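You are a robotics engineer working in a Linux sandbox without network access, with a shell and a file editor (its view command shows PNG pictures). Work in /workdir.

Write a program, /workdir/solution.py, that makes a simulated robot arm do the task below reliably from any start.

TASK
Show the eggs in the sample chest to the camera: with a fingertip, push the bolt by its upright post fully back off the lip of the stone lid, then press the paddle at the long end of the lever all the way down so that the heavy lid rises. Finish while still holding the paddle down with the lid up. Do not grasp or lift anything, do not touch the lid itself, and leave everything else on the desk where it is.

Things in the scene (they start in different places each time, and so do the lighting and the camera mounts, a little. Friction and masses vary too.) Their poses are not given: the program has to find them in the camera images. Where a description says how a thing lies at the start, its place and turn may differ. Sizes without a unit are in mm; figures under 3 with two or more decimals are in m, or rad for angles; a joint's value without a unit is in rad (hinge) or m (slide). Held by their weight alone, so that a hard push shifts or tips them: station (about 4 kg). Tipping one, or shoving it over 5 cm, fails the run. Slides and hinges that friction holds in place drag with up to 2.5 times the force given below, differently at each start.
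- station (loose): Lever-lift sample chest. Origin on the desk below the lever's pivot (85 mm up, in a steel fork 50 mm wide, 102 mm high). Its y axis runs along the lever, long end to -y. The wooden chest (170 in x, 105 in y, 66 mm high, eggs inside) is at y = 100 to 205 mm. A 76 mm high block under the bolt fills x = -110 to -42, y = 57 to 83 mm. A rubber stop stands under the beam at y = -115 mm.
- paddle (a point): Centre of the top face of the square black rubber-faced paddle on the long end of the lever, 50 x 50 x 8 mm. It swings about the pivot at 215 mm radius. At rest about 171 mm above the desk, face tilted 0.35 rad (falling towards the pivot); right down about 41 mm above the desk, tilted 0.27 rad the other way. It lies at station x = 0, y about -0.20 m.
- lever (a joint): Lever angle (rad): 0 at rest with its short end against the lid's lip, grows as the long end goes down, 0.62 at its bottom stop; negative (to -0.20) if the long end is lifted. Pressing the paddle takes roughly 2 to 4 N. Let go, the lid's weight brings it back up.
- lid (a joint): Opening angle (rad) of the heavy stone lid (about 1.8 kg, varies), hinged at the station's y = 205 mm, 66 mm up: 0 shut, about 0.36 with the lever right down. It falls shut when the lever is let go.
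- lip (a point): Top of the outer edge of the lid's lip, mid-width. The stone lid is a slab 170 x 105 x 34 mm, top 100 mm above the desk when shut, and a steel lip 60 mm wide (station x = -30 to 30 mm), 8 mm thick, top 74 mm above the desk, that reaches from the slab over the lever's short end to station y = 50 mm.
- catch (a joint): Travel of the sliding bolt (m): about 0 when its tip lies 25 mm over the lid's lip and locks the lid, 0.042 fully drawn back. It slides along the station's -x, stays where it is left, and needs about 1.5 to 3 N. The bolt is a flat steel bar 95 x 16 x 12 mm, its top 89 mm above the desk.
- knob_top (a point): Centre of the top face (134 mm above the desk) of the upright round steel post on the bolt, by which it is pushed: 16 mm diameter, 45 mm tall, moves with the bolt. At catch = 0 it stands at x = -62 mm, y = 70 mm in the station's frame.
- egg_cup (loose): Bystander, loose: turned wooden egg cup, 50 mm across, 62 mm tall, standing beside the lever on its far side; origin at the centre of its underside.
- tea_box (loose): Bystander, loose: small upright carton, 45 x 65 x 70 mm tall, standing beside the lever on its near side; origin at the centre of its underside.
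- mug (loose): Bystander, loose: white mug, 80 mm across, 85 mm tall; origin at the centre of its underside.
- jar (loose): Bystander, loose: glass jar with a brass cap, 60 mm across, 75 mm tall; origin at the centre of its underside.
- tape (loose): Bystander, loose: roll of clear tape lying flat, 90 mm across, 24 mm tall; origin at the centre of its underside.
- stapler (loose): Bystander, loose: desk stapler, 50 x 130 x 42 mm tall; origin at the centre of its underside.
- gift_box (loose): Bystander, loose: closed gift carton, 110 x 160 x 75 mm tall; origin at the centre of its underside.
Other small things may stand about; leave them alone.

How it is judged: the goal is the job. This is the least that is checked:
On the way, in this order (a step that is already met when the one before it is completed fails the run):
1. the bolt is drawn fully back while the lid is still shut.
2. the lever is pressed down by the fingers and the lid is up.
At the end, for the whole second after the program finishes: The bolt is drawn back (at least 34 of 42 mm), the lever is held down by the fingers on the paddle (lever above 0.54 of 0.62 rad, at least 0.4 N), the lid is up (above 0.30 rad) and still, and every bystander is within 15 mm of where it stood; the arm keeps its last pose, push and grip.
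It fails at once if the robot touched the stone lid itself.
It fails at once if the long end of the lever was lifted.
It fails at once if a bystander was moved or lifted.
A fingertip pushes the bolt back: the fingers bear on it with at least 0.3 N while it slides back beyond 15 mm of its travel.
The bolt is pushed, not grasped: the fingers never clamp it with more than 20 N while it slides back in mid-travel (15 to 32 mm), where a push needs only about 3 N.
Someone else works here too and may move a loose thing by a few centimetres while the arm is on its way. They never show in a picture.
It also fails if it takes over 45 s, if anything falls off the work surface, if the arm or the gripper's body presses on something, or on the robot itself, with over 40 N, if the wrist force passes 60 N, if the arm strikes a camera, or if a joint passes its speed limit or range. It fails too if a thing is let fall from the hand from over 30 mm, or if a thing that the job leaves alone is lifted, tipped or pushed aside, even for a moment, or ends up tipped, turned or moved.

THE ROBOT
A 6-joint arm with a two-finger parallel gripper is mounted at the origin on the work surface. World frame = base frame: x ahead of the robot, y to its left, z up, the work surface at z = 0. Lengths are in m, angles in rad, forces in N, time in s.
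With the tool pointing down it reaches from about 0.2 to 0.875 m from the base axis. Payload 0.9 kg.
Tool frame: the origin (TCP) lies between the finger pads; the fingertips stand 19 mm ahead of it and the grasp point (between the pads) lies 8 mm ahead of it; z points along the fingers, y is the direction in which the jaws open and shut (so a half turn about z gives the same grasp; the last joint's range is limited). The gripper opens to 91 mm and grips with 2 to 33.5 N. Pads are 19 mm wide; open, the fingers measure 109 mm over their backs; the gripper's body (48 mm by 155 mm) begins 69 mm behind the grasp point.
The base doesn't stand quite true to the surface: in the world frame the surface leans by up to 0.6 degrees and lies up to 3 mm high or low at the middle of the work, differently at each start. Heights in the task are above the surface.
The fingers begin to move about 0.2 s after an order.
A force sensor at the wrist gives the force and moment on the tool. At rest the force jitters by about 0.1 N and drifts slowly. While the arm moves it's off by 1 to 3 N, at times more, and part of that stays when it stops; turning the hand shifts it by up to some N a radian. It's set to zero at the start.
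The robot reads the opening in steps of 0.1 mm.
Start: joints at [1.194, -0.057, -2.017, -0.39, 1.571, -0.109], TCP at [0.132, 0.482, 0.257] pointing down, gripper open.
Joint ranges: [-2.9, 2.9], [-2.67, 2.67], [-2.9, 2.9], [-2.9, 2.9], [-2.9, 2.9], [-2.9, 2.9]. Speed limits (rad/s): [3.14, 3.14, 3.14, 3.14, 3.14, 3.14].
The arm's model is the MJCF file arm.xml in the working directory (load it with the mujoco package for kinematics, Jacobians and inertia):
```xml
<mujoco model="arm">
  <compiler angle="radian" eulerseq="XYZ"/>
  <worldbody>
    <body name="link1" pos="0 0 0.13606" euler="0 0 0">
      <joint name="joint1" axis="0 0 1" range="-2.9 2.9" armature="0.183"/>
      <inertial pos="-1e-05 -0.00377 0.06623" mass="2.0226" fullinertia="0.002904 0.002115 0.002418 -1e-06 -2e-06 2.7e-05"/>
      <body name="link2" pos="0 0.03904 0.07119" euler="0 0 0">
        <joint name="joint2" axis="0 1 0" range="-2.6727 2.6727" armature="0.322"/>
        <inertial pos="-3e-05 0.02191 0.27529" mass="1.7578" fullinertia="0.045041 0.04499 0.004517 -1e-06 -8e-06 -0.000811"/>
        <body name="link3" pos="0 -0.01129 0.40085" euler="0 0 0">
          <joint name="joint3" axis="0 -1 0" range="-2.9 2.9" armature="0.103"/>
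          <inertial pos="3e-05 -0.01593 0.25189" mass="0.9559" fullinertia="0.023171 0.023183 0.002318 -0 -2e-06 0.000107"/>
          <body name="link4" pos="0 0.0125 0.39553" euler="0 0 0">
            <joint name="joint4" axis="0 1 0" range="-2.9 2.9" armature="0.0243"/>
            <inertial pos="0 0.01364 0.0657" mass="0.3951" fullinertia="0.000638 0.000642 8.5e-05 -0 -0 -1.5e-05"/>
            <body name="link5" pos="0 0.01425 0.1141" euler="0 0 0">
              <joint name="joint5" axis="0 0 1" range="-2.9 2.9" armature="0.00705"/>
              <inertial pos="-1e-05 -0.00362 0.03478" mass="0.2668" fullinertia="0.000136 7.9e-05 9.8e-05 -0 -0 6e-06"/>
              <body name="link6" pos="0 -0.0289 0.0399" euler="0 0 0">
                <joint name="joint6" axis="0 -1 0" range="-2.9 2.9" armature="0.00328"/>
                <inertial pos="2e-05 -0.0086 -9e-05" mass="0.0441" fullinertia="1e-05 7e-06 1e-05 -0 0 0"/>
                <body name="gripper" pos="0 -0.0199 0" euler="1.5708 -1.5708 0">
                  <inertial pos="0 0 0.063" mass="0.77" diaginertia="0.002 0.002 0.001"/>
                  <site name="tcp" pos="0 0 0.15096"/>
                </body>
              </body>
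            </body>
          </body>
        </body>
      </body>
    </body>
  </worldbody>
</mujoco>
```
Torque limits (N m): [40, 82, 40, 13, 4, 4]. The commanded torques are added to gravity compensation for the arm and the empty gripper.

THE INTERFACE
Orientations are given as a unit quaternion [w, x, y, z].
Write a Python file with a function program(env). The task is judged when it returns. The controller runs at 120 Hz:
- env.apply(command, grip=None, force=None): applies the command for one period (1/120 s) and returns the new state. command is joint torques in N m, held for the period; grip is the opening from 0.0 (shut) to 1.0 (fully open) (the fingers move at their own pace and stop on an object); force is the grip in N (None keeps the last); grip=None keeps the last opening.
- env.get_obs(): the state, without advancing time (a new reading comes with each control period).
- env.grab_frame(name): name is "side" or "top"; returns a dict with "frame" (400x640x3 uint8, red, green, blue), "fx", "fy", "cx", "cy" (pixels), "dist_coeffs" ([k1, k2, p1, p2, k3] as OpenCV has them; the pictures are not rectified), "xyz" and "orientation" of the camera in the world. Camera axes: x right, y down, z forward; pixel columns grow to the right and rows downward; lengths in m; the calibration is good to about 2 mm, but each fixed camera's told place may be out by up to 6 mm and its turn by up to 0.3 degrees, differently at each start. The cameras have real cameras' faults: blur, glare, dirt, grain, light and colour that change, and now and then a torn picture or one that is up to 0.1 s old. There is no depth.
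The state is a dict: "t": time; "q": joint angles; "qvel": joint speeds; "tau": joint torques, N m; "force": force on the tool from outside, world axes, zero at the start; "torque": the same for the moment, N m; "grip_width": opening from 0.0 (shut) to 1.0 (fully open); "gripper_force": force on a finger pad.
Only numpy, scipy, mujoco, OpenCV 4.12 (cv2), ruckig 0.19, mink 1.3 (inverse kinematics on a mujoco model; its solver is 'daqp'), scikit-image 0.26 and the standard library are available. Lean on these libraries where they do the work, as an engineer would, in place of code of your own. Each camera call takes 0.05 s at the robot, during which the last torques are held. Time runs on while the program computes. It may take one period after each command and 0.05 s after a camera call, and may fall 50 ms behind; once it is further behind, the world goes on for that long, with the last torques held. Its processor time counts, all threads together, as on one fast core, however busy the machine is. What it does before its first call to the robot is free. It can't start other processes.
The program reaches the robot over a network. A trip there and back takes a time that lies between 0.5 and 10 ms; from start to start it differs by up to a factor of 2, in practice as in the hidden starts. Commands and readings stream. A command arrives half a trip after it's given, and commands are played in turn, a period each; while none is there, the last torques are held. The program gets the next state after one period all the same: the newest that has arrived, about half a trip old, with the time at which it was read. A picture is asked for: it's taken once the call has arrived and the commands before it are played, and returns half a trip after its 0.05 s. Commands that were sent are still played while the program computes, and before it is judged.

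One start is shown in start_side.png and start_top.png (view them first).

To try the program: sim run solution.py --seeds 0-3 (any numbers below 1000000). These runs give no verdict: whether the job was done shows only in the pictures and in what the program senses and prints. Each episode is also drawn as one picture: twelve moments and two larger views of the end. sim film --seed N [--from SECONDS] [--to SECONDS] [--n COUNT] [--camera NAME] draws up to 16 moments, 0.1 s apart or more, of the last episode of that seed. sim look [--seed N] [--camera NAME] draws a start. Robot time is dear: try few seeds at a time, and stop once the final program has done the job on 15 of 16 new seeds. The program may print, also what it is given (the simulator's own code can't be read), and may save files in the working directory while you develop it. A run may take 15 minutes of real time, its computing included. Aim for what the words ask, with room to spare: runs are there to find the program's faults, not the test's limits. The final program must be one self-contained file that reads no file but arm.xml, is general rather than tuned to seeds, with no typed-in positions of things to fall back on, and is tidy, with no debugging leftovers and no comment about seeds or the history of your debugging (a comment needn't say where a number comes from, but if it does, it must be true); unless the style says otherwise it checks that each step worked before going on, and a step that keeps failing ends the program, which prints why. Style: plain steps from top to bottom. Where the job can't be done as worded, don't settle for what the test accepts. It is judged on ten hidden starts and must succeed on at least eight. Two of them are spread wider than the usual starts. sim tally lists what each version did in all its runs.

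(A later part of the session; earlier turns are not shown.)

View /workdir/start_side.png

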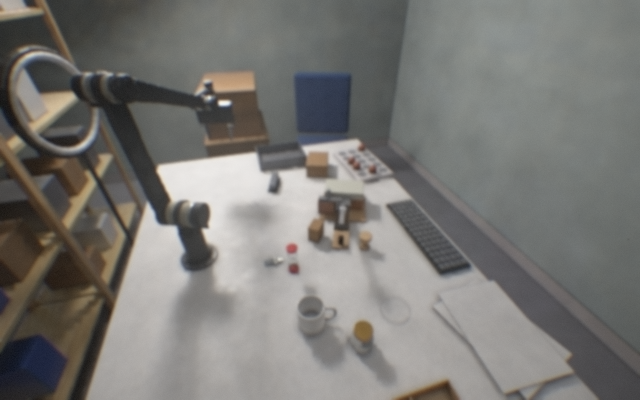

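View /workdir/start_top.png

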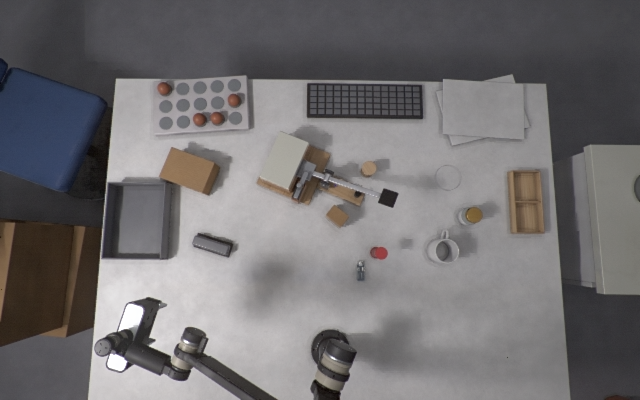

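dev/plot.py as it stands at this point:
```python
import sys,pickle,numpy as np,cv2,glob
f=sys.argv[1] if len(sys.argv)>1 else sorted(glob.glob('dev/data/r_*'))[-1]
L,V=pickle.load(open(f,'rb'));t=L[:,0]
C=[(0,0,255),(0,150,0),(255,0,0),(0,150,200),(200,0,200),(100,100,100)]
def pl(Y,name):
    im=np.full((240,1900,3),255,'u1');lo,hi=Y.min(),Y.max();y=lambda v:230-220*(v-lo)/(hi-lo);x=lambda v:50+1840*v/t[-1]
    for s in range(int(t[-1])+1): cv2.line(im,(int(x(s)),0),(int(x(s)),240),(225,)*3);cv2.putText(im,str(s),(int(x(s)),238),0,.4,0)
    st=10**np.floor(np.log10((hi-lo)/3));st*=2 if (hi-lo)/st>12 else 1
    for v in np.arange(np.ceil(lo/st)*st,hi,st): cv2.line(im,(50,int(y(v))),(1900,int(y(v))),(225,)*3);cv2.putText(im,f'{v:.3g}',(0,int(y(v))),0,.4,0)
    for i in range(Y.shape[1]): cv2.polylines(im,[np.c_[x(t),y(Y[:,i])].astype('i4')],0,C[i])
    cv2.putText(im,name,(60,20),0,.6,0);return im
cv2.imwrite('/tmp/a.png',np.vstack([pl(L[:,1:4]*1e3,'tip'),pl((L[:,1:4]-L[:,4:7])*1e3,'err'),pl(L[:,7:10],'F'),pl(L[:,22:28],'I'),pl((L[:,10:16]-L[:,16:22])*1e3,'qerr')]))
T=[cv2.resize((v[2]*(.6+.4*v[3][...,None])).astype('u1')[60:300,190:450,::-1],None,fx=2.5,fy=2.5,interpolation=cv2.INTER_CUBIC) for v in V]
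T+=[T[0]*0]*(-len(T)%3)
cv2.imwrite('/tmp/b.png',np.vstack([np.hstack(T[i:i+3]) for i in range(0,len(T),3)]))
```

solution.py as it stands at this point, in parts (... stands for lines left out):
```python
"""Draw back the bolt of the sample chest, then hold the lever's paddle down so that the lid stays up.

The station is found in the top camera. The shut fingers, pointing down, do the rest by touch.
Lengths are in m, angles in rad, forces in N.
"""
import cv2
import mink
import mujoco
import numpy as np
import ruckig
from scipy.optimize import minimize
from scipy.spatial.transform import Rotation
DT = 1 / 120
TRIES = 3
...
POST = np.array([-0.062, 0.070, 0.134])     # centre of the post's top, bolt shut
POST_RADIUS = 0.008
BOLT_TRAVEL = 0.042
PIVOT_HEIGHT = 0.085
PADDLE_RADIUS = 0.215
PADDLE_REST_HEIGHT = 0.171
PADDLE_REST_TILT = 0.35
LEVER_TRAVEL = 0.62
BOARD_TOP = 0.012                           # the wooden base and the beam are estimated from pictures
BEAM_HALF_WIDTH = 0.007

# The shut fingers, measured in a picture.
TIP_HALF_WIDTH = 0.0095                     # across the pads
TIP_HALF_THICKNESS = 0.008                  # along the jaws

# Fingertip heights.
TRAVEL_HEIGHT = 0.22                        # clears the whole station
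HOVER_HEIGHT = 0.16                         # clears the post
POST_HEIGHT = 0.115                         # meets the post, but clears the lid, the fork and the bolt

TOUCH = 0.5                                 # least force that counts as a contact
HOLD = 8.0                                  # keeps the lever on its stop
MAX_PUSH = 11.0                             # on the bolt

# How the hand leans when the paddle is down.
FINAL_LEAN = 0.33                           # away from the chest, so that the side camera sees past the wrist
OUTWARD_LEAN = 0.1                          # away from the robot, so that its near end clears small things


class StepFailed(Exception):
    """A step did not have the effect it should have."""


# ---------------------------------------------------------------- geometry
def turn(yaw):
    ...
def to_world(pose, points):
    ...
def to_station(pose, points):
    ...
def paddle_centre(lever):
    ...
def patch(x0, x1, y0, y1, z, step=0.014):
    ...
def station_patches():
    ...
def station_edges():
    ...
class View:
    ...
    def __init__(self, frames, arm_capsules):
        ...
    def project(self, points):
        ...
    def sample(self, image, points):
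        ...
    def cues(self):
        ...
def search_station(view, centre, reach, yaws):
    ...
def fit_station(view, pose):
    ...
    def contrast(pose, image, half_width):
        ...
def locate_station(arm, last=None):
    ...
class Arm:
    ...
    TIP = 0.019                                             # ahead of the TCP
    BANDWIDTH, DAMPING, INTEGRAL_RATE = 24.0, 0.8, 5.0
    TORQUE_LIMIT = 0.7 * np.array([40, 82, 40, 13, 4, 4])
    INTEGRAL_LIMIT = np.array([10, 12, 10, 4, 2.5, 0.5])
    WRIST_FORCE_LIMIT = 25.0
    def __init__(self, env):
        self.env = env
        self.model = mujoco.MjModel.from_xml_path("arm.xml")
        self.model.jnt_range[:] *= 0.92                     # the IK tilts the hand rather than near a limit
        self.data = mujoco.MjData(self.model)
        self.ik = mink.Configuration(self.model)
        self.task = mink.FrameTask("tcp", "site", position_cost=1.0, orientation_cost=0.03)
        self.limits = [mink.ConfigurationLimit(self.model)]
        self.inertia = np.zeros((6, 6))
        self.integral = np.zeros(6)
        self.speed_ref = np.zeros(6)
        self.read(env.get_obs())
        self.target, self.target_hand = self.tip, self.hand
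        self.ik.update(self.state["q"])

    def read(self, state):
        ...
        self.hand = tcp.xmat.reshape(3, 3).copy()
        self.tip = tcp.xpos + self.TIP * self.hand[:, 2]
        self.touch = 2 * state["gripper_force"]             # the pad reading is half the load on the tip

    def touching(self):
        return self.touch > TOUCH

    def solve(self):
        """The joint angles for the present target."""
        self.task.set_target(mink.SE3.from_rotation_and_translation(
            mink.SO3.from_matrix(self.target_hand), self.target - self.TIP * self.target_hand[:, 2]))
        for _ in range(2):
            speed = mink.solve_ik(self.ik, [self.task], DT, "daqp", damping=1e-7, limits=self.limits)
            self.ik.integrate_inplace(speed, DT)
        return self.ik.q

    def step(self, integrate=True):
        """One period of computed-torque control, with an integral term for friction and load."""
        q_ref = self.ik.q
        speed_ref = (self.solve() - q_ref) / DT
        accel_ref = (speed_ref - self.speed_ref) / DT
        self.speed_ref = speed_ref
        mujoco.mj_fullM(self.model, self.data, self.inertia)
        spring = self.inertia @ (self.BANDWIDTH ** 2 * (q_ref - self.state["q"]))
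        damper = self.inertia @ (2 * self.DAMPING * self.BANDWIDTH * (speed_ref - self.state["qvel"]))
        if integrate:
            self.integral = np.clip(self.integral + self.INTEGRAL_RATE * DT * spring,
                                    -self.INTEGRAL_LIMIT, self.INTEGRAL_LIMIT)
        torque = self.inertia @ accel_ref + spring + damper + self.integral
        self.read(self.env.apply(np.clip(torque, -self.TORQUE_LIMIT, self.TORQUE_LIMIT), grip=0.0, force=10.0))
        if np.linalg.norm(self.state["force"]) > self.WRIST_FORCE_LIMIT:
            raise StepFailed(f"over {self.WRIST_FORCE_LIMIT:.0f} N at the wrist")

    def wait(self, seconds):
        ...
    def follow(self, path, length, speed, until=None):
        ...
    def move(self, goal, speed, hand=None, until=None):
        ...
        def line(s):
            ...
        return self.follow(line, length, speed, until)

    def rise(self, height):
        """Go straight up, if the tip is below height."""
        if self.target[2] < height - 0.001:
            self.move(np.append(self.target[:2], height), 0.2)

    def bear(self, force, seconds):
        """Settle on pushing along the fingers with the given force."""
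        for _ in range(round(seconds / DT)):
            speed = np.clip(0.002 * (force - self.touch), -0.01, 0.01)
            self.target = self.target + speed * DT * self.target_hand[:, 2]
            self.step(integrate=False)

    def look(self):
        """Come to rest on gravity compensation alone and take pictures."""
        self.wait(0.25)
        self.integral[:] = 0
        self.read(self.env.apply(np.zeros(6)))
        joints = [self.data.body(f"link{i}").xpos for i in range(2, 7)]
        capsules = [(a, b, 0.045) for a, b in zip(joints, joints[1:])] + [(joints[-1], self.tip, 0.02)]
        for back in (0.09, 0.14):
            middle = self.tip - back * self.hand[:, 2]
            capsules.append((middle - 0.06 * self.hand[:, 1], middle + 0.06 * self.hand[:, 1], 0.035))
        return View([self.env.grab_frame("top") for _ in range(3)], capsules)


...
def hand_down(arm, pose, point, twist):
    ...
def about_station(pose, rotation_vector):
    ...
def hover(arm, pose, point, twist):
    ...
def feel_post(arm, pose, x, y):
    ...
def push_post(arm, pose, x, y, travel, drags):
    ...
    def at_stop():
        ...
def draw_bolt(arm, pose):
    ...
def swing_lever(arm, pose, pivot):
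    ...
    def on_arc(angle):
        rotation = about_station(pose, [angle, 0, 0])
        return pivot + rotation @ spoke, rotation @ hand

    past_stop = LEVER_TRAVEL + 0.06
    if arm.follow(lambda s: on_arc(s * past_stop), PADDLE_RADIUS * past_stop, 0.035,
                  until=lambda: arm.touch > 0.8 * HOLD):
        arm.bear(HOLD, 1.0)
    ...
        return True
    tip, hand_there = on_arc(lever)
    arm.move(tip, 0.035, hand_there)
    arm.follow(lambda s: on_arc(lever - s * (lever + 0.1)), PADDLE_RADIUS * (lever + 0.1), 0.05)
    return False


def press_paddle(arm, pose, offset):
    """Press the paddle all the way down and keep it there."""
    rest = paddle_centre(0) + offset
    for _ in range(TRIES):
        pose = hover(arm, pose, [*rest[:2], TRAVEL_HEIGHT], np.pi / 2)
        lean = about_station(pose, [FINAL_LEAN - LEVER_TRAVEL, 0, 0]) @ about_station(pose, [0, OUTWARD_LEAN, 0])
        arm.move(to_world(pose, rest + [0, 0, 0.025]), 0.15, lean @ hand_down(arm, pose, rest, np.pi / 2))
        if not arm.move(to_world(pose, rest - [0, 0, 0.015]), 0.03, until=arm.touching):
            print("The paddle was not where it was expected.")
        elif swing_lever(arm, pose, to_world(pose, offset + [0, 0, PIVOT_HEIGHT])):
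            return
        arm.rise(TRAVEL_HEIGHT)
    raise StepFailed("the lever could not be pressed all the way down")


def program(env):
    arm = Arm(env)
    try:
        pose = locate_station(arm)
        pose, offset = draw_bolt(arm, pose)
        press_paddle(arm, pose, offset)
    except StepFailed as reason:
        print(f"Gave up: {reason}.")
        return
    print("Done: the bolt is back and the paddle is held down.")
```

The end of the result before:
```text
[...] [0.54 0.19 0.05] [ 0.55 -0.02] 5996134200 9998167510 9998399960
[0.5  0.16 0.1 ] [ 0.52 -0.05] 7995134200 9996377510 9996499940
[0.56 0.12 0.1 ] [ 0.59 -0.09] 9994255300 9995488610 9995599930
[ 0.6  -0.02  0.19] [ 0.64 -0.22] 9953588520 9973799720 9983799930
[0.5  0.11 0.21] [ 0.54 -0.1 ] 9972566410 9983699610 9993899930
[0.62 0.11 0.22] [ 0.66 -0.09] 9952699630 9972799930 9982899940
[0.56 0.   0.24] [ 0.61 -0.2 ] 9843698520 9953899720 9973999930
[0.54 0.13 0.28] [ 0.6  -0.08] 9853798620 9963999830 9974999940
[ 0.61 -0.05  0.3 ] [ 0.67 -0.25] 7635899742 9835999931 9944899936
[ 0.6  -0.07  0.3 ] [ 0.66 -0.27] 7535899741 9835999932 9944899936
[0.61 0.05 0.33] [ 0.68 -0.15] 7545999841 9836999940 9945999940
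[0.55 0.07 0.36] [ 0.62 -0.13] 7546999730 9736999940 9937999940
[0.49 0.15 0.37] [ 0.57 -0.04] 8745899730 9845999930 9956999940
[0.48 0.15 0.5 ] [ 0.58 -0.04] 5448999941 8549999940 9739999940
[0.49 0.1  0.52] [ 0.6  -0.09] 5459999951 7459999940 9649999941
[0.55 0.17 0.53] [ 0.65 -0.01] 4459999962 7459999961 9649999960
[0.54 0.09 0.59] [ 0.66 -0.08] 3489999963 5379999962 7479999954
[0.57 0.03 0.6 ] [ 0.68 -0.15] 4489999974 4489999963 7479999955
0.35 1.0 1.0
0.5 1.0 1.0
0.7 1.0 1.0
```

```bash
cd /workdir; cp solution.py dev/solution_v1.py; python - <<'E'
v=open('solution.py').read()
def R(a,b):
    global v
    assert v.count(a)==1,a
    v=v.replace(a,b)
R('''# How the hand leans when the paddle is down.
FINAL_LEAN = 0.33                           # away from the chest, so that the side camera sees past the wrist
OUTWARD_LEAN = 0.1                          # away from the robot, so that its near end clears small things
''','''# With the paddle down the hand leans, so that the side camera sees past the arm into the chest.
LEAN = 0.33
ROLL = 0.1                                  # raises the end of the gripper's body that is nearer the robot
BEARINGS = np.radians([0, 30, -30, 60, 90, -60])    # of the lean, best first; 0 is away from the chest
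''')
R("LEVER_TRAVEL = 0.62\n","LEVER_TRAVEL = 0.62\nOPENING = [(x, 0.1, 0.08) for x in np.linspace(-0.07, 0.07, 9)]     # the gap under the raised lid\n")
R("The station is found in the top camera. The shut fingers, pointing down, do the rest by touch.\n","The station is found in the top camera, and the shut fingers do the rest by touch. The arm ends in\na pose that leaves the side camera a view of the eggs.\n")
R("# the IK tilts the hand rather than near a limit","# keeps the IK away from the joint limits")
R('''    def solve(self):
        """The joint angles for the present target."""
        self.task.set_target(mink.SE3.from_rotation_and_translation(
            mink.SO3.from_matrix(self.target_hand), self.target - self.TIP * self.target_hand[:, 2]))
        for _ in range(2):
            speed = mink.solve_ik(self.ik, [self.task], DT, "daqp", damping=1e-7, limits=self.limits)
            self.ik.integrate_inplace(speed, DT)
        return self.ik.q
''','''    def solve(self, ik, tip, hand, rounds):
        """Bring the configuration ik to the given fingertip place and hand. Returns its joint angles."""
        self.task.set_target(mink.SE3.from_rotation_and_translation(
            mink.SO3.from_matrix(hand), tip - self.TIP * hand[:, 2]))
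        for _ in range(rounds):
            ik.integrate_inplace(mink.solve_ik(ik, [self.task], DT, "daqp", damping=1e-7, limits=self.limits), DT)
        return ik.q

    def capsules(self, data):
        """Capsules (end, end, radius) that enclose the arm as it is posed in data."""
        joints = [data.body(f"link{i}").xpos for i in range(2, 7)]
        tcp = data.site("tcp")
        _, jaws, fingers = tcp.xmat.reshape(3, 3).T
        links = [(a, b, 0.045) for a, b in zip(joints, joints[1:])]
        middles = [tcp.xpos - back * fingers for back in (0.07, 0.12)]
        body = [(middle - 0.06 * jaws, middle + 0.06 * jaws, 0.035) for middle in middles]
        return links + body + [(joints[-1], tcp.xpos + self.TIP * fingers, 0.02)]

    def sight_clearance(self, tip, hand, eye, points):
        """How far the arm, posed at tip and hand, would stay from the lines between eye and points."""
        ik = mink.Configuration(self.model, self.state["q"])
        self.solve(ik, tip, hand, 10)
        rays = (points - eye) / np.linalg.norm(points - eye, axis=1, keepdims=True)
        return min(np.linalg.norm(np.cross(np.linspace(a, b, 20)[:, None] - eye, rays), axis=2).min() - radius
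                   for a, b, radius in self.capsules(ik.data))
''')
R("(self.solve() - q_ref)","(self.solve(self.ik, self.target, self.target_hand, 2) - q_ref)")
a=v.index('        joints = [self.data.body');b=v.index('        return View(')
v=v[:a]+v[b:]
R('for _ in range(3)], capsules)','for _ in range(3)], self.capsules(self.data))')
R('''    def bear(self, force, seconds):
        """Settle on pushing along the fingers with the given force."""''','''    def bear(self, direction, force, seconds):
        """Settle on pushing in a direction with the given force."""''')
R("speed * DT * self.target_hand[:, 2]","speed * DT * direction")
R("        arm.bear(HOLD, 1.0)","        into_paddle = about_station(pose, [LEVER_TRAVEL - PADDLE_REST_TILT, 0, 0]) @ [0, 0, -1]\n        arm.bear(into_paddle, HOLD, 1.0)")
R('''def press_paddle(arm, pose, offset):''','''def holding_hand(arm, pose, bearing):
    """The hand with the paddle down, leaning towards bearing. Its jaws lie across the lean."""
    frame = pose + [0, 0, bearing]
    lean = about_station(frame, [LEAN, 0, 0]) @ about_station(frame, [0, ROLL, 0])
    return lean @ hand_down(arm, pose, paddle_centre(0), bearing + np.pi / 2)


def choose_bearing(arm, pose):
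    """The first lean that leaves the side camera a free view of the opening, or else the freest."""
    eye = np.array(arm.env.grab_frame("side")["xyz"])
    tip, opening = to_world(pose, paddle_centre(LEVER_TRAVEL)), to_world(pose, OPENING)
    return max(BEARINGS, key=lambda b: min(0, arm.sight_clearance(tip, holding_hand(arm, pose, b), eye, opening)))


def press_paddle(arm, pose, offset, bearing):''')
R('''TRAVEL_HEIGHT], np.pi / 2)
        lean = about_station(pose, [FINAL_LEAN - LEVER_TRAVEL, 0, 0]) @ about_station(pose, [0, OUTWARD_LEAN, 0])
        arm.move(to_world(pose, rest + [0, 0, 0.025]), 0.15, lean @ hand_down(arm, pose, rest, np.pi / 2))
''','''TRAVEL_HEIGHT], bearing + np.pi / 2)
        hand = about_station(pose, [-LEVER_TRAVEL, 0, 0]) @ holding_hand(arm, pose, bearing)
        arm.move(to_world(pose, rest + [0, 0, 0.025]), 0.15, hand)
''')
R("        press_paddle(arm, pose, offset)\n","        bearing = choose_bearing(arm, pose)\n        press_paddle(arm, pose, offset, bearing)\n")
open('solution.py','w').write(v)
E
awk 'length>120' solution.py
cat > dev/kin.py <<'E'
import sys,time;sys.path.insert(0,'.')
import solution as S,numpy as np
from multiprocessing import Pool
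np.set_printoptions(suppress=True,linewidth=200,precision=2)
def run(k):
    rng=np.random.default_rng(k);p=np.array([rng.uniform(.45,.65),rng.uniform(-.12,.25),rng.uniform(-.7,.75)])
    class E:
        q=np.array([1.194,-0.057,-2.017,-0.39,1.571,-0.109]);L=[];a=None
        def get_obs(s): return dict(t=0,q=s.q,qvel=np.zeros(6),force=np.zeros(3),gripper_force=0)
        def apply(s,*a,**k):
            s.q=s.a.ik.q;s.L.append(np.r_[s.q,np.abs(s.a.speed_ref).max(),np.linalg.norm(s.a.tip-s.a.target)]);return s.get_obs()
        def grab_frame(s,n): return dict(xyz=[.23,-.84,.81])
    e=E();a=e.a=S.Arm(e);S.locate_station=lambda arm,last=None:p
    S.hover(a,p,[-.09,.07,.16],0);t=time.process_time();b=S.choose_bearing(a,p);t=time.process_time()-t
    rest=S.paddle_centre(0);S.hover(a,p,[*rest[:2],.22],b+np.pi/2);H=S.holding_hand(a,p,b)
    a.move(S.to_world(p,rest),.15,S.about_station(p,[-.62,0,0])@H);piv=S.to_world(p,[0,0,.085]);sp,h=a.target-piv,a.target_hand
    a.follow(lambda s:(piv+S.about_station(p,[.62*s,0,0])@sp,S.about_station(p,[.62*s,0,0])@h),.13,.1)
    cl=a.sight_clearance(a.tip,a.hand,np.array([.23,-.84,.81]),S.to_world(p,S.OPENING))
    B=np.array([a.tip+a.hand@[x,y,-.08] for x in(-.024,.024) for y in np.linspace(-.078,.078,9)]);d=np.linalg.norm(B[:,:2]-[.322,-.155],axis=1);i=d.argmin()
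    L=np.array(e.L);return np.r_[p,np.degrees(b),cl*1e3,t,np.abs(L[:,:6]).max(0),L[:,6].max(),np.linalg.norm(a.tip-a.target)*1e3,B[:,2].min()*1e3,d[i]*1e3,B[i,2]*1e3,a.data.body('link4').xpos[2]*1e3]
with Pool(4) as P:R=np.array(P.map(run,range(120)))
print('x y yaw bearing clear cpu q1..6 vmax err lowest d_hour z_there j4z')
print(R.min(0));print(R.max(0));print(np.unique(R[:,3].round(),return_counts=True),np.percentile(R[:,4],[0,5,25]));print(R[np.argsort(R[:,15])[:5]]);print(R[np.argsort(R[:,4])[:4]])
E
python dev/kin.py
```

```text
x y yaw bearing clear cpu q1..6 vmax err lowest d_hour z_there j4z
[  0.45  -0.12  -0.67 -60.   -23.09   0.03   1.19   0.21   2.03   0.58   1.57   0.26   0.52   0.   100.66   7.12 108.03 220.81]
[  0.65   0.25   0.72  60.    69.21   0.05   1.19   1.05   2.55   1.26   1.92   2.     1.46   0.   100.66 414.17 130.95 298.4 ]
(array([-60., -30.,   0.,  30.,  60.]), array([19,  8, 61, 15, 17])) [-23.09 -10.85   5.96]
[[  0.5    0.04  -0.57   0.    55.33   0.04   1.19   0.28   2.45   0.89   1.89   1.86   0.55   0.   100.66   7.12 113.55 267.03]
 [  0.51   0.05  -0.52   0.    44.81   0.04   1.19   0.24   2.41   0.87   1.89   1.85   0.55   0.   100.66  11.3  113.55 267.19]
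 [  0.49   0.07  -0.58   0.    58.31   0.04   1.19   0.32   2.51   0.94   1.9    1.95   0.57   0.   100.66  25.95 109.87 263.  ]
 [  0.46   0.07  -0.16 -30.    19.34   0.04   1.19   0.33   2.38   0.96   1.91   1.52   1.46   0.   100.66  29.57 115.4  258.19]
 [  0.52  -0.05  -0.57   0.    55.54   0.05   1.19   0.29   2.26   0.79   1.87   1.72   0.63   0.   100.66  43.71 130.95 271.92]]
[[  0.51  -0.1    0.21  60.   -23.09   0.04   1.19   0.64   2.37   0.61   1.57   0.48   1.04   0.   100.66 272.26 116.22 292.11]
 [  0.57  -0.06   0.19  60.   -19.97   0.04   1.19   0.7    2.29   0.62   1.57   0.33   0.91   0.   100.66 313.27 123.58 294.53]
 [  0.62  -0.06   0.11 -60.   -19.59   0.04   1.19   0.66   2.24   1.1    1.91   1.23   1.12   0.   100.66 253.5  115.4  243.37]
 [  0.63  -0.06   0.18  60.   -18.5    0.03   1.19   0.81   2.25   0.61   1.57   0.32   0.87   0.   100.66 361.69 123.58 295.14]]
```

```bash
cd /workdir; sed -i 's/np.radians(\[0, 30, -30, 60, 90, -60\])    #/np.radians([0, 30, -30, 60, -60])    #/' solution.py
cat > dev/sheet.py <<'E'
import cv2,glob,numpy as np,sys,subprocess
D=[];S=[]
for s in range(int(sys.argv[1]),int(sys.argv[2])+1):
    im=cv2.imread(subprocess.check_output(f'sim film --seed {s} --camera top --n 2',shell=True,text=True).split()[-1]);a,b=im[:,:600],im[:,600:]
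    g=lambda x:cv2.cvtColor(x,cv2.COLOR_BGR2GRAY)
    d=np.dstack([g(b),g(b),g(a)])[90:350,90:490];d=cv2.resize(d,(484,315));cv2.putText(d,str(s),(5,15),0,.5,(0,255,255));D.append(d)
    f=cv2.imread(glob.glob(f'pics/film_*_{s}.png')[0])[675+150:675+330,600+200:600+420];f=cv2.resize(f,None,fx=2.2,fy=2.2,interpolation=cv2.INTER_CUBIC);cv2.putText(f,str(s),(5,15),0,.5,(0,0,255));S.append(f)
cv2.imwrite('/tmp/a.png',np.vstack([np.hstack(T[i:i+4]) for T in(S,D) for i in range(0,len(S),4)]))
E
sim run solution.py --seeds 3000-3007 | grep -v drawn; python dev/sheet.py 3000 3007
```

View /tmp/a.png

```text
seed 3000: ran (24.37 s)
  peaks (forces smoothed over 0.04 s; joint_speed as a share of its limit): {'wrist_N': 11.09, 'joint_speed': 0.27}
  printed:
    The bolt has slid 40 mm and met its stop.
    The lever is at 0.62 rad under 7.9 N.
    Done: the bolt is back and the paddle is held down.
seed 3001: ran (24.05 s)
  peaks (forces smoothed over 0.04 s; joint_speed as a share of its limit): {'wrist_N': 10.93, 'joint_speed': 0.27}
  printed:
    The bolt has slid 42 mm and met its stop.
    The lever is at 0.62 rad under 7.5 N.
    Done: the bolt is back and the paddle is held down.
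seed 3002: ran (23.62 s, 0.07 s of it while the program computed)
  peaks (forces smoothed over 0.04 s; joint_speed as a share of its limit): {'wrist_N': 10.93, 'joint_speed': 0.48}
  printed:
    The bolt has slid 39 mm and met its stop.
    The lever is at 0.62 rad under 7.8 N.
    Done: the bolt is back and the paddle is held down.
seed 3003: ran (24.02 s, 0.07 s of it while the program computed)
  peaks (forces smoothed over 0.04 s; joint_speed as a share of its limit): {'wrist_N': 12.01, 'joint_speed': 0.5}
  printed:
    The bolt has slid 41 mm and met its stop.
    The lever is at 0.62 rad under 7.8 N.
    Done: the bolt is back and the paddle is held down.
seed 3004: ran (24.39 s, 0.12 s of it while the program computed)
  peaks (forces smoothed over 0.04 s; joint_speed as a share of its limit): {'wrist_N': 11.0, 'joint_speed': 0.24}
  printed:
    The bolt has slid 41 mm and met its stop.
    The lever is at 0.62 rad under 7.6 N.
    Done: the bolt is back and the paddle is held down.
seed 3005: ran (24.07 s, 0.12 s of it while the program computed)
  peaks (forces smoothed over 0.04 s; joint_speed as a share of its limit): {'wrist_N': 11.42, 'joint_speed': 0.43}
  printed:
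    The bolt has slid 38 mm and met its stop.
    The lever is at 0.62 rad under 7.6 N.
    Done: the bolt is back and the paddle is held down.
seed 3006: ran (24.21 s, 0.07 s of it while the program computed)
  peaks (forces smoothed over 0.04 s; joint_speed as a share of its limit): {'wrist_N': 11.05, 'joint_speed': 0.46}
  printed:
    The bolt has slid 42 mm and met its stop.
    The lever is at 0.62 rad under 7.9 N.
    Done: the bolt is back and the paddle is held down.
seed 3007: ran (24.21 s, 0.07 s of it while the program computed)
  peaks (forces smoothed over 0.04 s; joint_speed as a share of its limit): {'wrist_N': 10.66, 'joint_speed': 0.28}
  printed:
    The bolt has slid 36 mm and met its stop.
    The lever is at 0.62 rad under 7.6 N.
    Done: the bolt is back and the paddle is held down.
8 run
```

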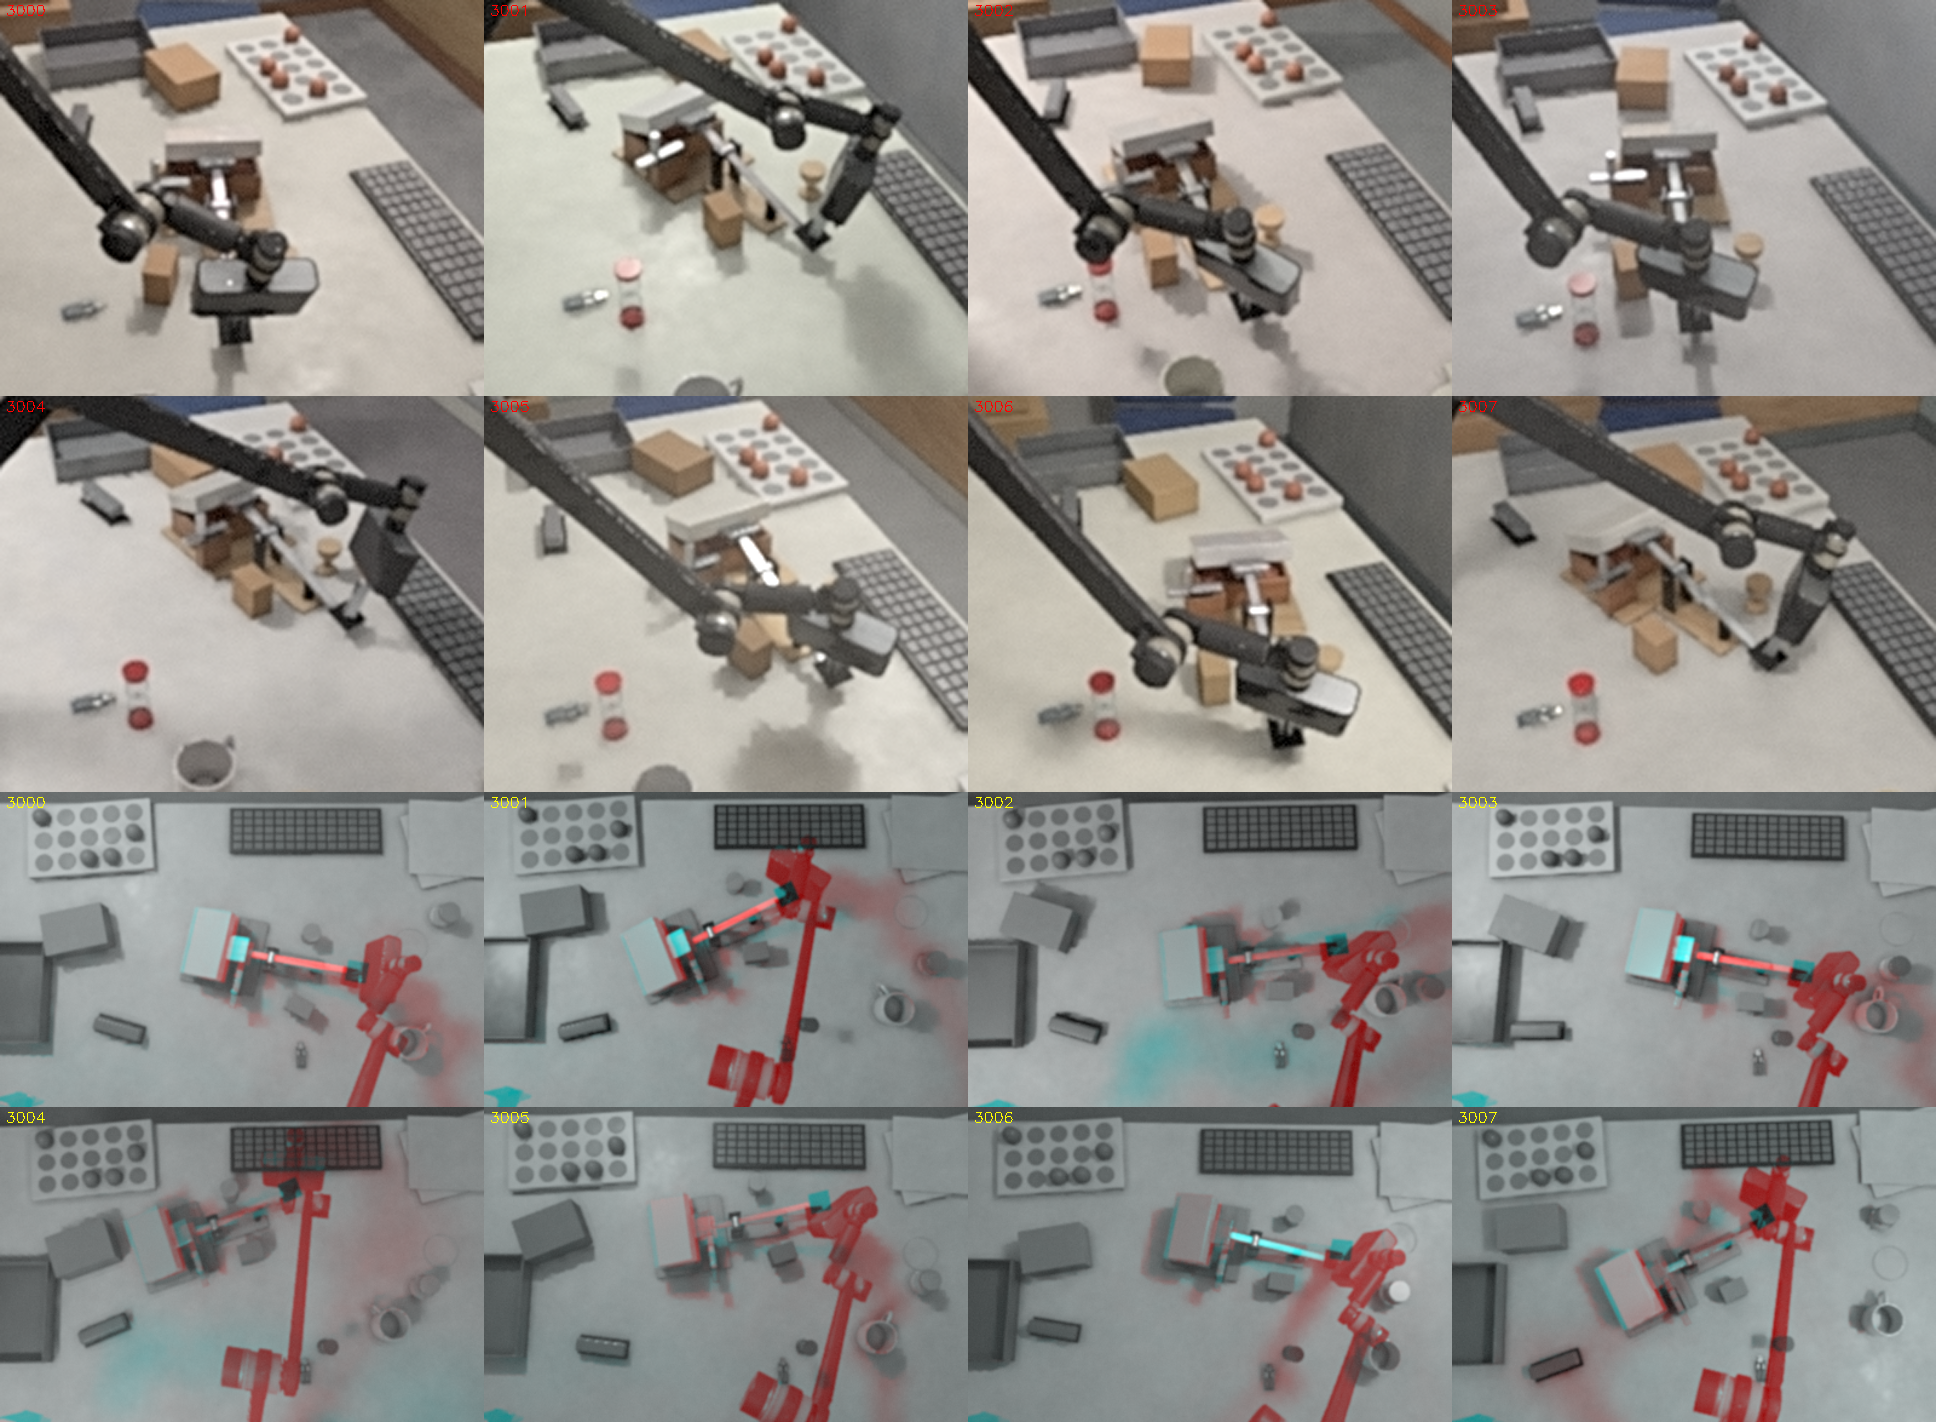

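```bash
cd /workdir; sim run solution.py --seeds 3008-3015 | grep -v drawn; python dev/sheet.py 3008 3015; sim tally; grep -n "DEV\|seed" solution.py; sed -n 1,48p solution.py
```

View /tmp/a.png

```text
seed 3008: ran (23.93 s)
  peaks (forces smoothed over 0.04 s; joint_speed as a share of its limit): {'wrist_N': 11.73, 'joint_speed': 0.45}
  printed:
    The bolt has slid 41 mm and met its stop.
    The lever is at 0.62 rad under 7.8 N.
    Done: the bolt is back and the paddle is held down.
seed 3009: ran (23.58 s)
  peaks (forces smoothed over 0.04 s; joint_speed as a share of its limit): {'wrist_N': 11.53, 'joint_speed': 0.44}
  printed:
    The bolt has slid 40 mm and met its stop.
    The lever is at 0.62 rad under 7.8 N.
    Done: the bolt is back and the paddle is held down.
seed 3010: ran (23.67 s)
  peaks (forces smoothed over 0.04 s; joint_speed as a share of its limit): {'wrist_N': 11.53, 'joint_speed': 0.42}
  printed:
    The bolt has slid 40 mm and met its stop.
    The lever is at 0.62 rad under 7.7 N.
    Done: the bolt is back and the paddle is held down.
seed 3011: ran (24.53 s, 0.06 s of it while the program computed)
  peaks (forces smoothed over 0.04 s; joint_speed as a share of its limit): {'wrist_N': 11.56, 'joint_speed': 0.25}
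  printed:
    The bolt has slid 39 mm and met its stop.
    The lever is at 0.62 rad under 7.8 N.
    Done: the bolt is back and the paddle is held down.
seed 3012: ran (24.09 s, 0.05 s of it while the program computed)
  peaks (forces smoothed over 0.04 s; joint_speed as a share of its limit): {'wrist_N': 10.79, 'joint_speed': 0.3}
  printed:
    The bolt has slid 37 mm and met its stop.
    The lever is at 0.62 rad under 7.7 N.
    Done: the bolt is back and the paddle is held down.
seed 3013: ran (24.57 s, 0.05 s of it while the program computed)
  peaks (forces smoothed over 0.04 s; joint_speed as a share of its limit): {'wrist_N': 11.51, 'joint_speed': 0.22}
  printed:
    The bolt has slid 34 mm and met its stop.
    The lever is at 0.62 rad under 7.6 N.
    Done: the bolt is back and the paddle is held down.
seed 3014: ran (24.42 s, 0.05 s of it while the program computed)
  peaks (forces smoothed over 0.04 s; joint_speed as a share of its limit): {'wrist_N': 11.04, 'joint_speed': 0.21}
  printed:
    The bolt has slid 41 mm and met its stop.
    The lever is at 0.62 rad under 7.7 N.
    Done: the bolt is back and the paddle is held down.
seed 3015: ran (23.51 s, 0.06 s of it while the program computed)
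  peaks (forces smoothed over 0.04 s; joint_speed as a share of its limit): {'wrist_N': 11.47, 'joint_speed': 0.48}
  printed:
    The bolt has slid 37 mm and met its stop.
    The lever is at 0.62 rad under 7.8 N.
    Done: the bolt is back and the paddle is held down.
8 run
version 1, dev/cap.py: 6 runs, on seeds 0-5; peak wrist force 0 N, highest fall 0 mm, largest shift of a thing to be left alone 0 mm
version 2, dev/logged.py: 1 runs, on seeds 0; peak wrist force 27 N, highest fall 0 mm, largest shift of a thing to be left alone 11 mm
version 3, dev/fing.py: 1 runs, on seeds 1; peak wrist force 1 N, highest fall 0 mm, largest shift of a thing to be left alone 0 mm
version 4, dev/logged.py: 3 runs, on seeds 0-2; peak wrist force 12 N, highest fall 0 mm, largest shift of a thing to be left alone 0 mm
version 5, dev/logged.py: 6 runs, on seeds 3-4,8-9,11,15; peak wrist force 12 N, highest fall 0 mm, largest shift of a thing to be left alone 0 mm
version 6, dev/fa.py: 1 runs, on seeds 5; peak wrist force 11 N, highest fall 0 mm, largest shift of a thing to be left alone 0 mm
version 7, dev/fc.py: 1 runs, on seeds 7; peak wrist force 12 N, highest fall 0 mm, largest shift of a thing to be left alone 0 mm
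version 8, dev/fb.py: 1 runs, on seeds 6; peak wrist force 11 N, highest fall 0 mm, largest shift of a thing to be left alone 0 mm
version 9, solution.py: 16 runs, on seeds 2000-2015; peak wrist force 13 N, highest fall 0 mm, largest shift of a thing to be left alone 0 mm
version 10, solution.py as it stands: 16 runs, on seeds 3000-3015; peak wrist force 12 N, highest fall 0 mm, largest shift of a thing to be left alone 0 mm
"""Draw back the bolt of the sample chest, then hold the lever's paddle down so that the lid stays up.

The station is found in the top camera, and the shut fingers do the rest by touch. The arm ends in
a pose that leaves the side camera a view of the eggs.
Lengths are in m, angles in rad, forces in N.
"""
import cv2
import mink
import mujoco
import numpy as np
import ruckig
from scipy.optimize import minimize
from scipy.spatial.transform import Rotation

DT = 1 / 120
TRIES = 3

# The station, in its own frame.
POST = np.array([-0.062, 0.070, 0.134])     # centre of the post's top, bolt shut
POST_RADIUS = 0.008
BOLT_TRAVEL = 0.042
PIVOT_HEIGHT = 0.085
PADDLE_RADIUS = 0.215
PADDLE_REST_HEIGHT = 0.171
PADDLE_REST_TILT = 0.35
LEVER_TRAVEL = 0.62
OPENING = [(x, 0.1, 0.08) for x in np.linspace(-0.07, 0.07, 9)]     # the gap under the raised lid
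BOARD_TOP = 0.012                           # the wooden base and the beam are estimated from pictures
BEAM_HALF_WIDTH = 0.007

# The shut fingers, measured in a picture.
TIP_HALF_WIDTH = 0.0095                     # across the pads
TIP_HALF_THICKNESS = 0.008                  # along the jaws

# Fingertip heights.
TRAVEL_HEIGHT = 0.22                        # clears the whole station
HOVER_HEIGHT = 0.16                         # clears the post
POST_HEIGHT = 0.115                         # meets the post, but clears the lid, the fork and the bolt

TOUCH = 0.5                                 # least force that counts as a contact
HOLD = 8.0                                  # keeps the lever on its stop
MAX_PUSH = 11.0                             # on the bolt

# With the paddle down the hand leans, so that the side camera sees past the arm into the chest.
LEAN = 0.33
ROLL = 0.1                                  # raises the end of the gripper's body that is nearer the robot
BEARINGS = np.radians([0, 30, -30, 60, -60])    # of the lean, best first; 0 is away from the chest
```

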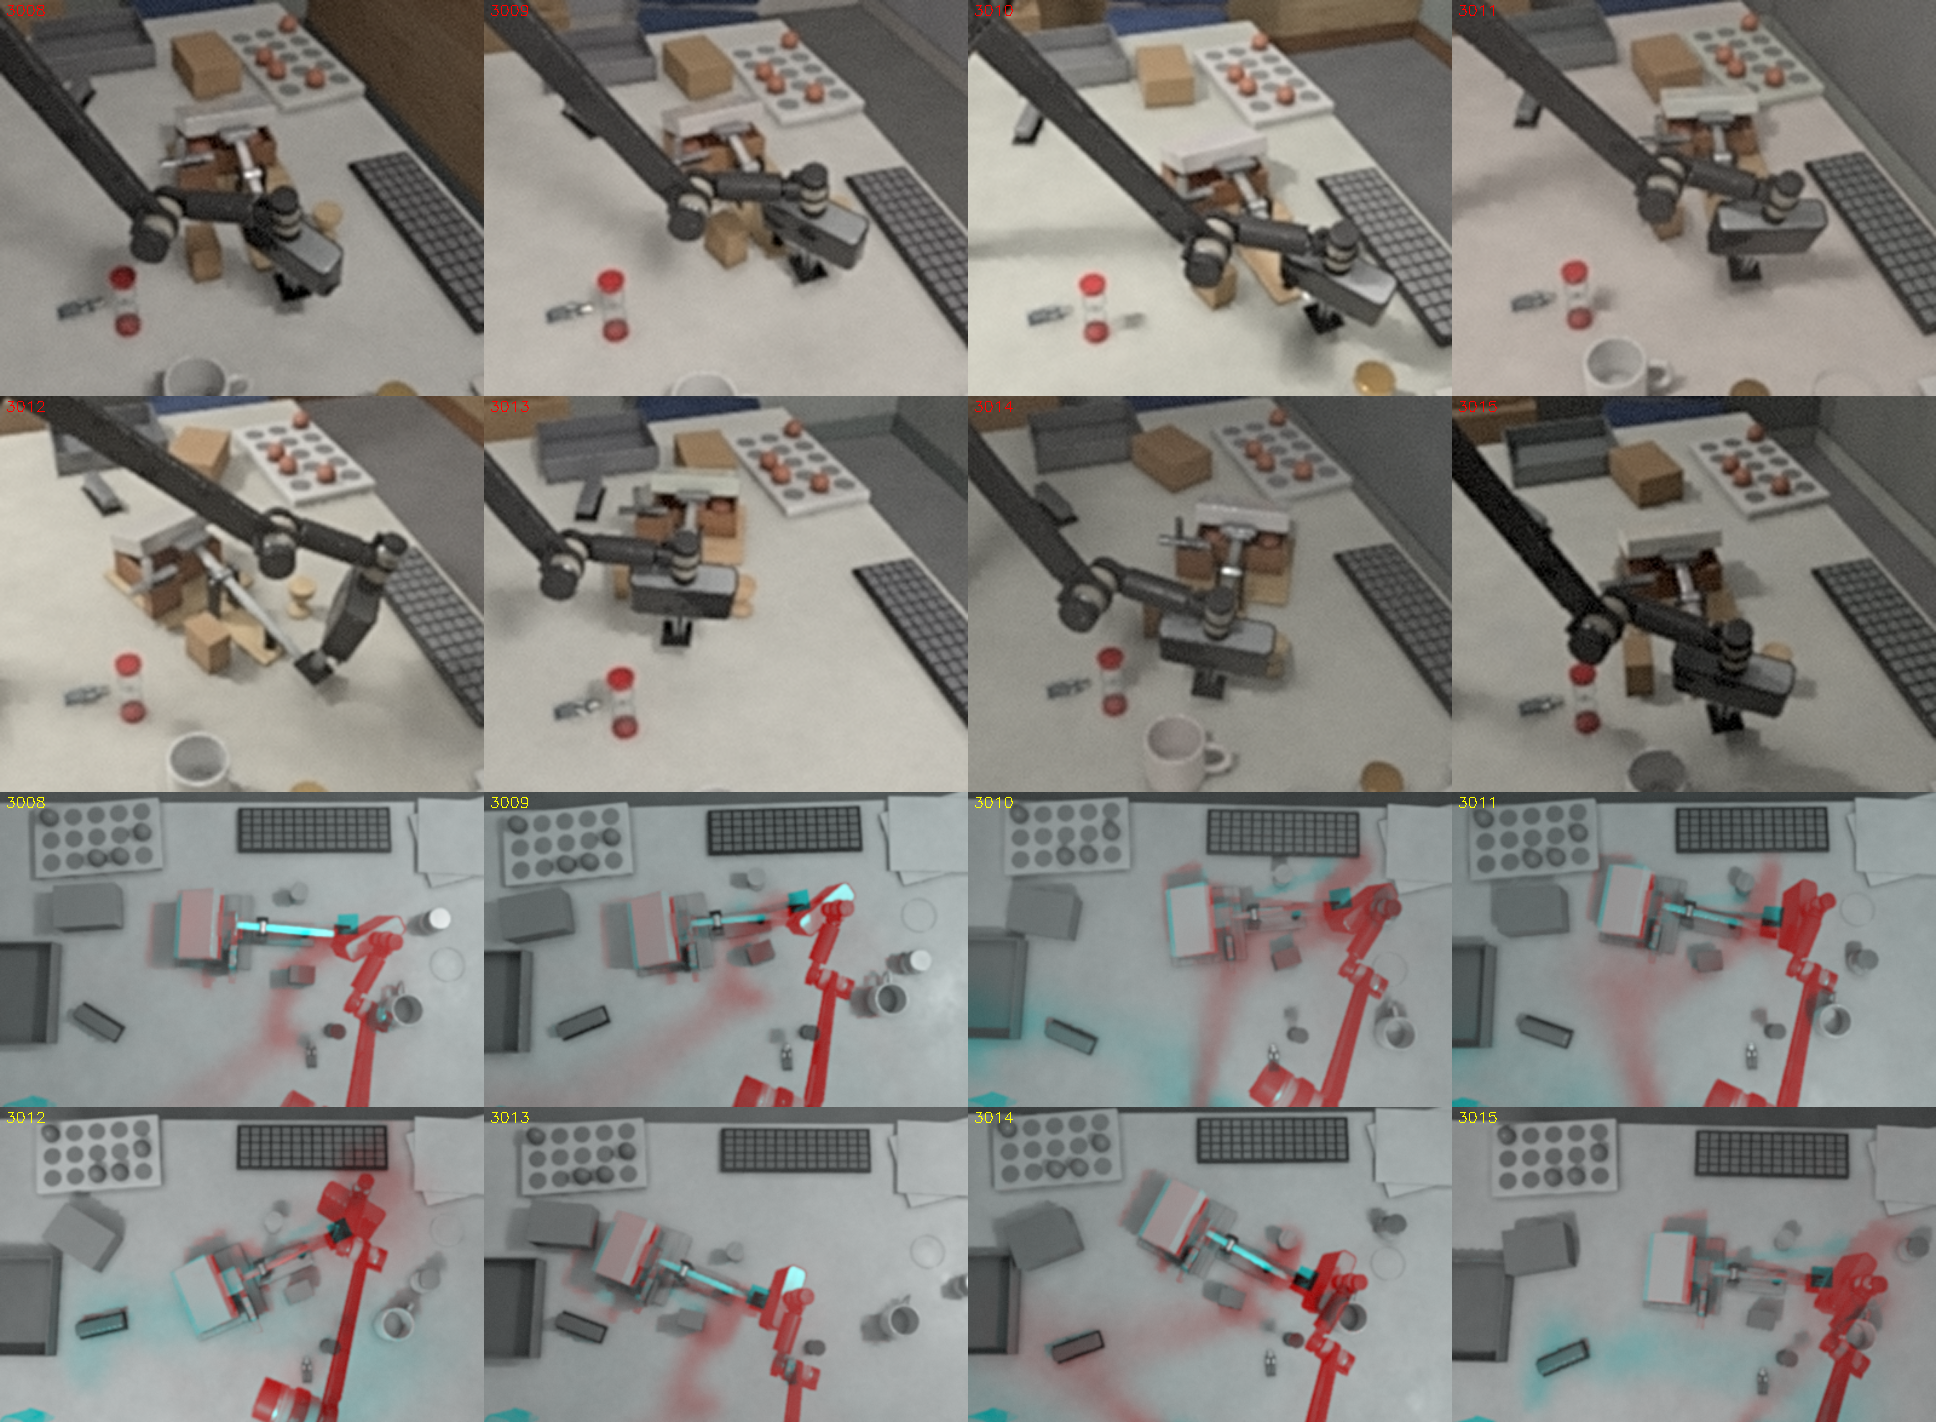

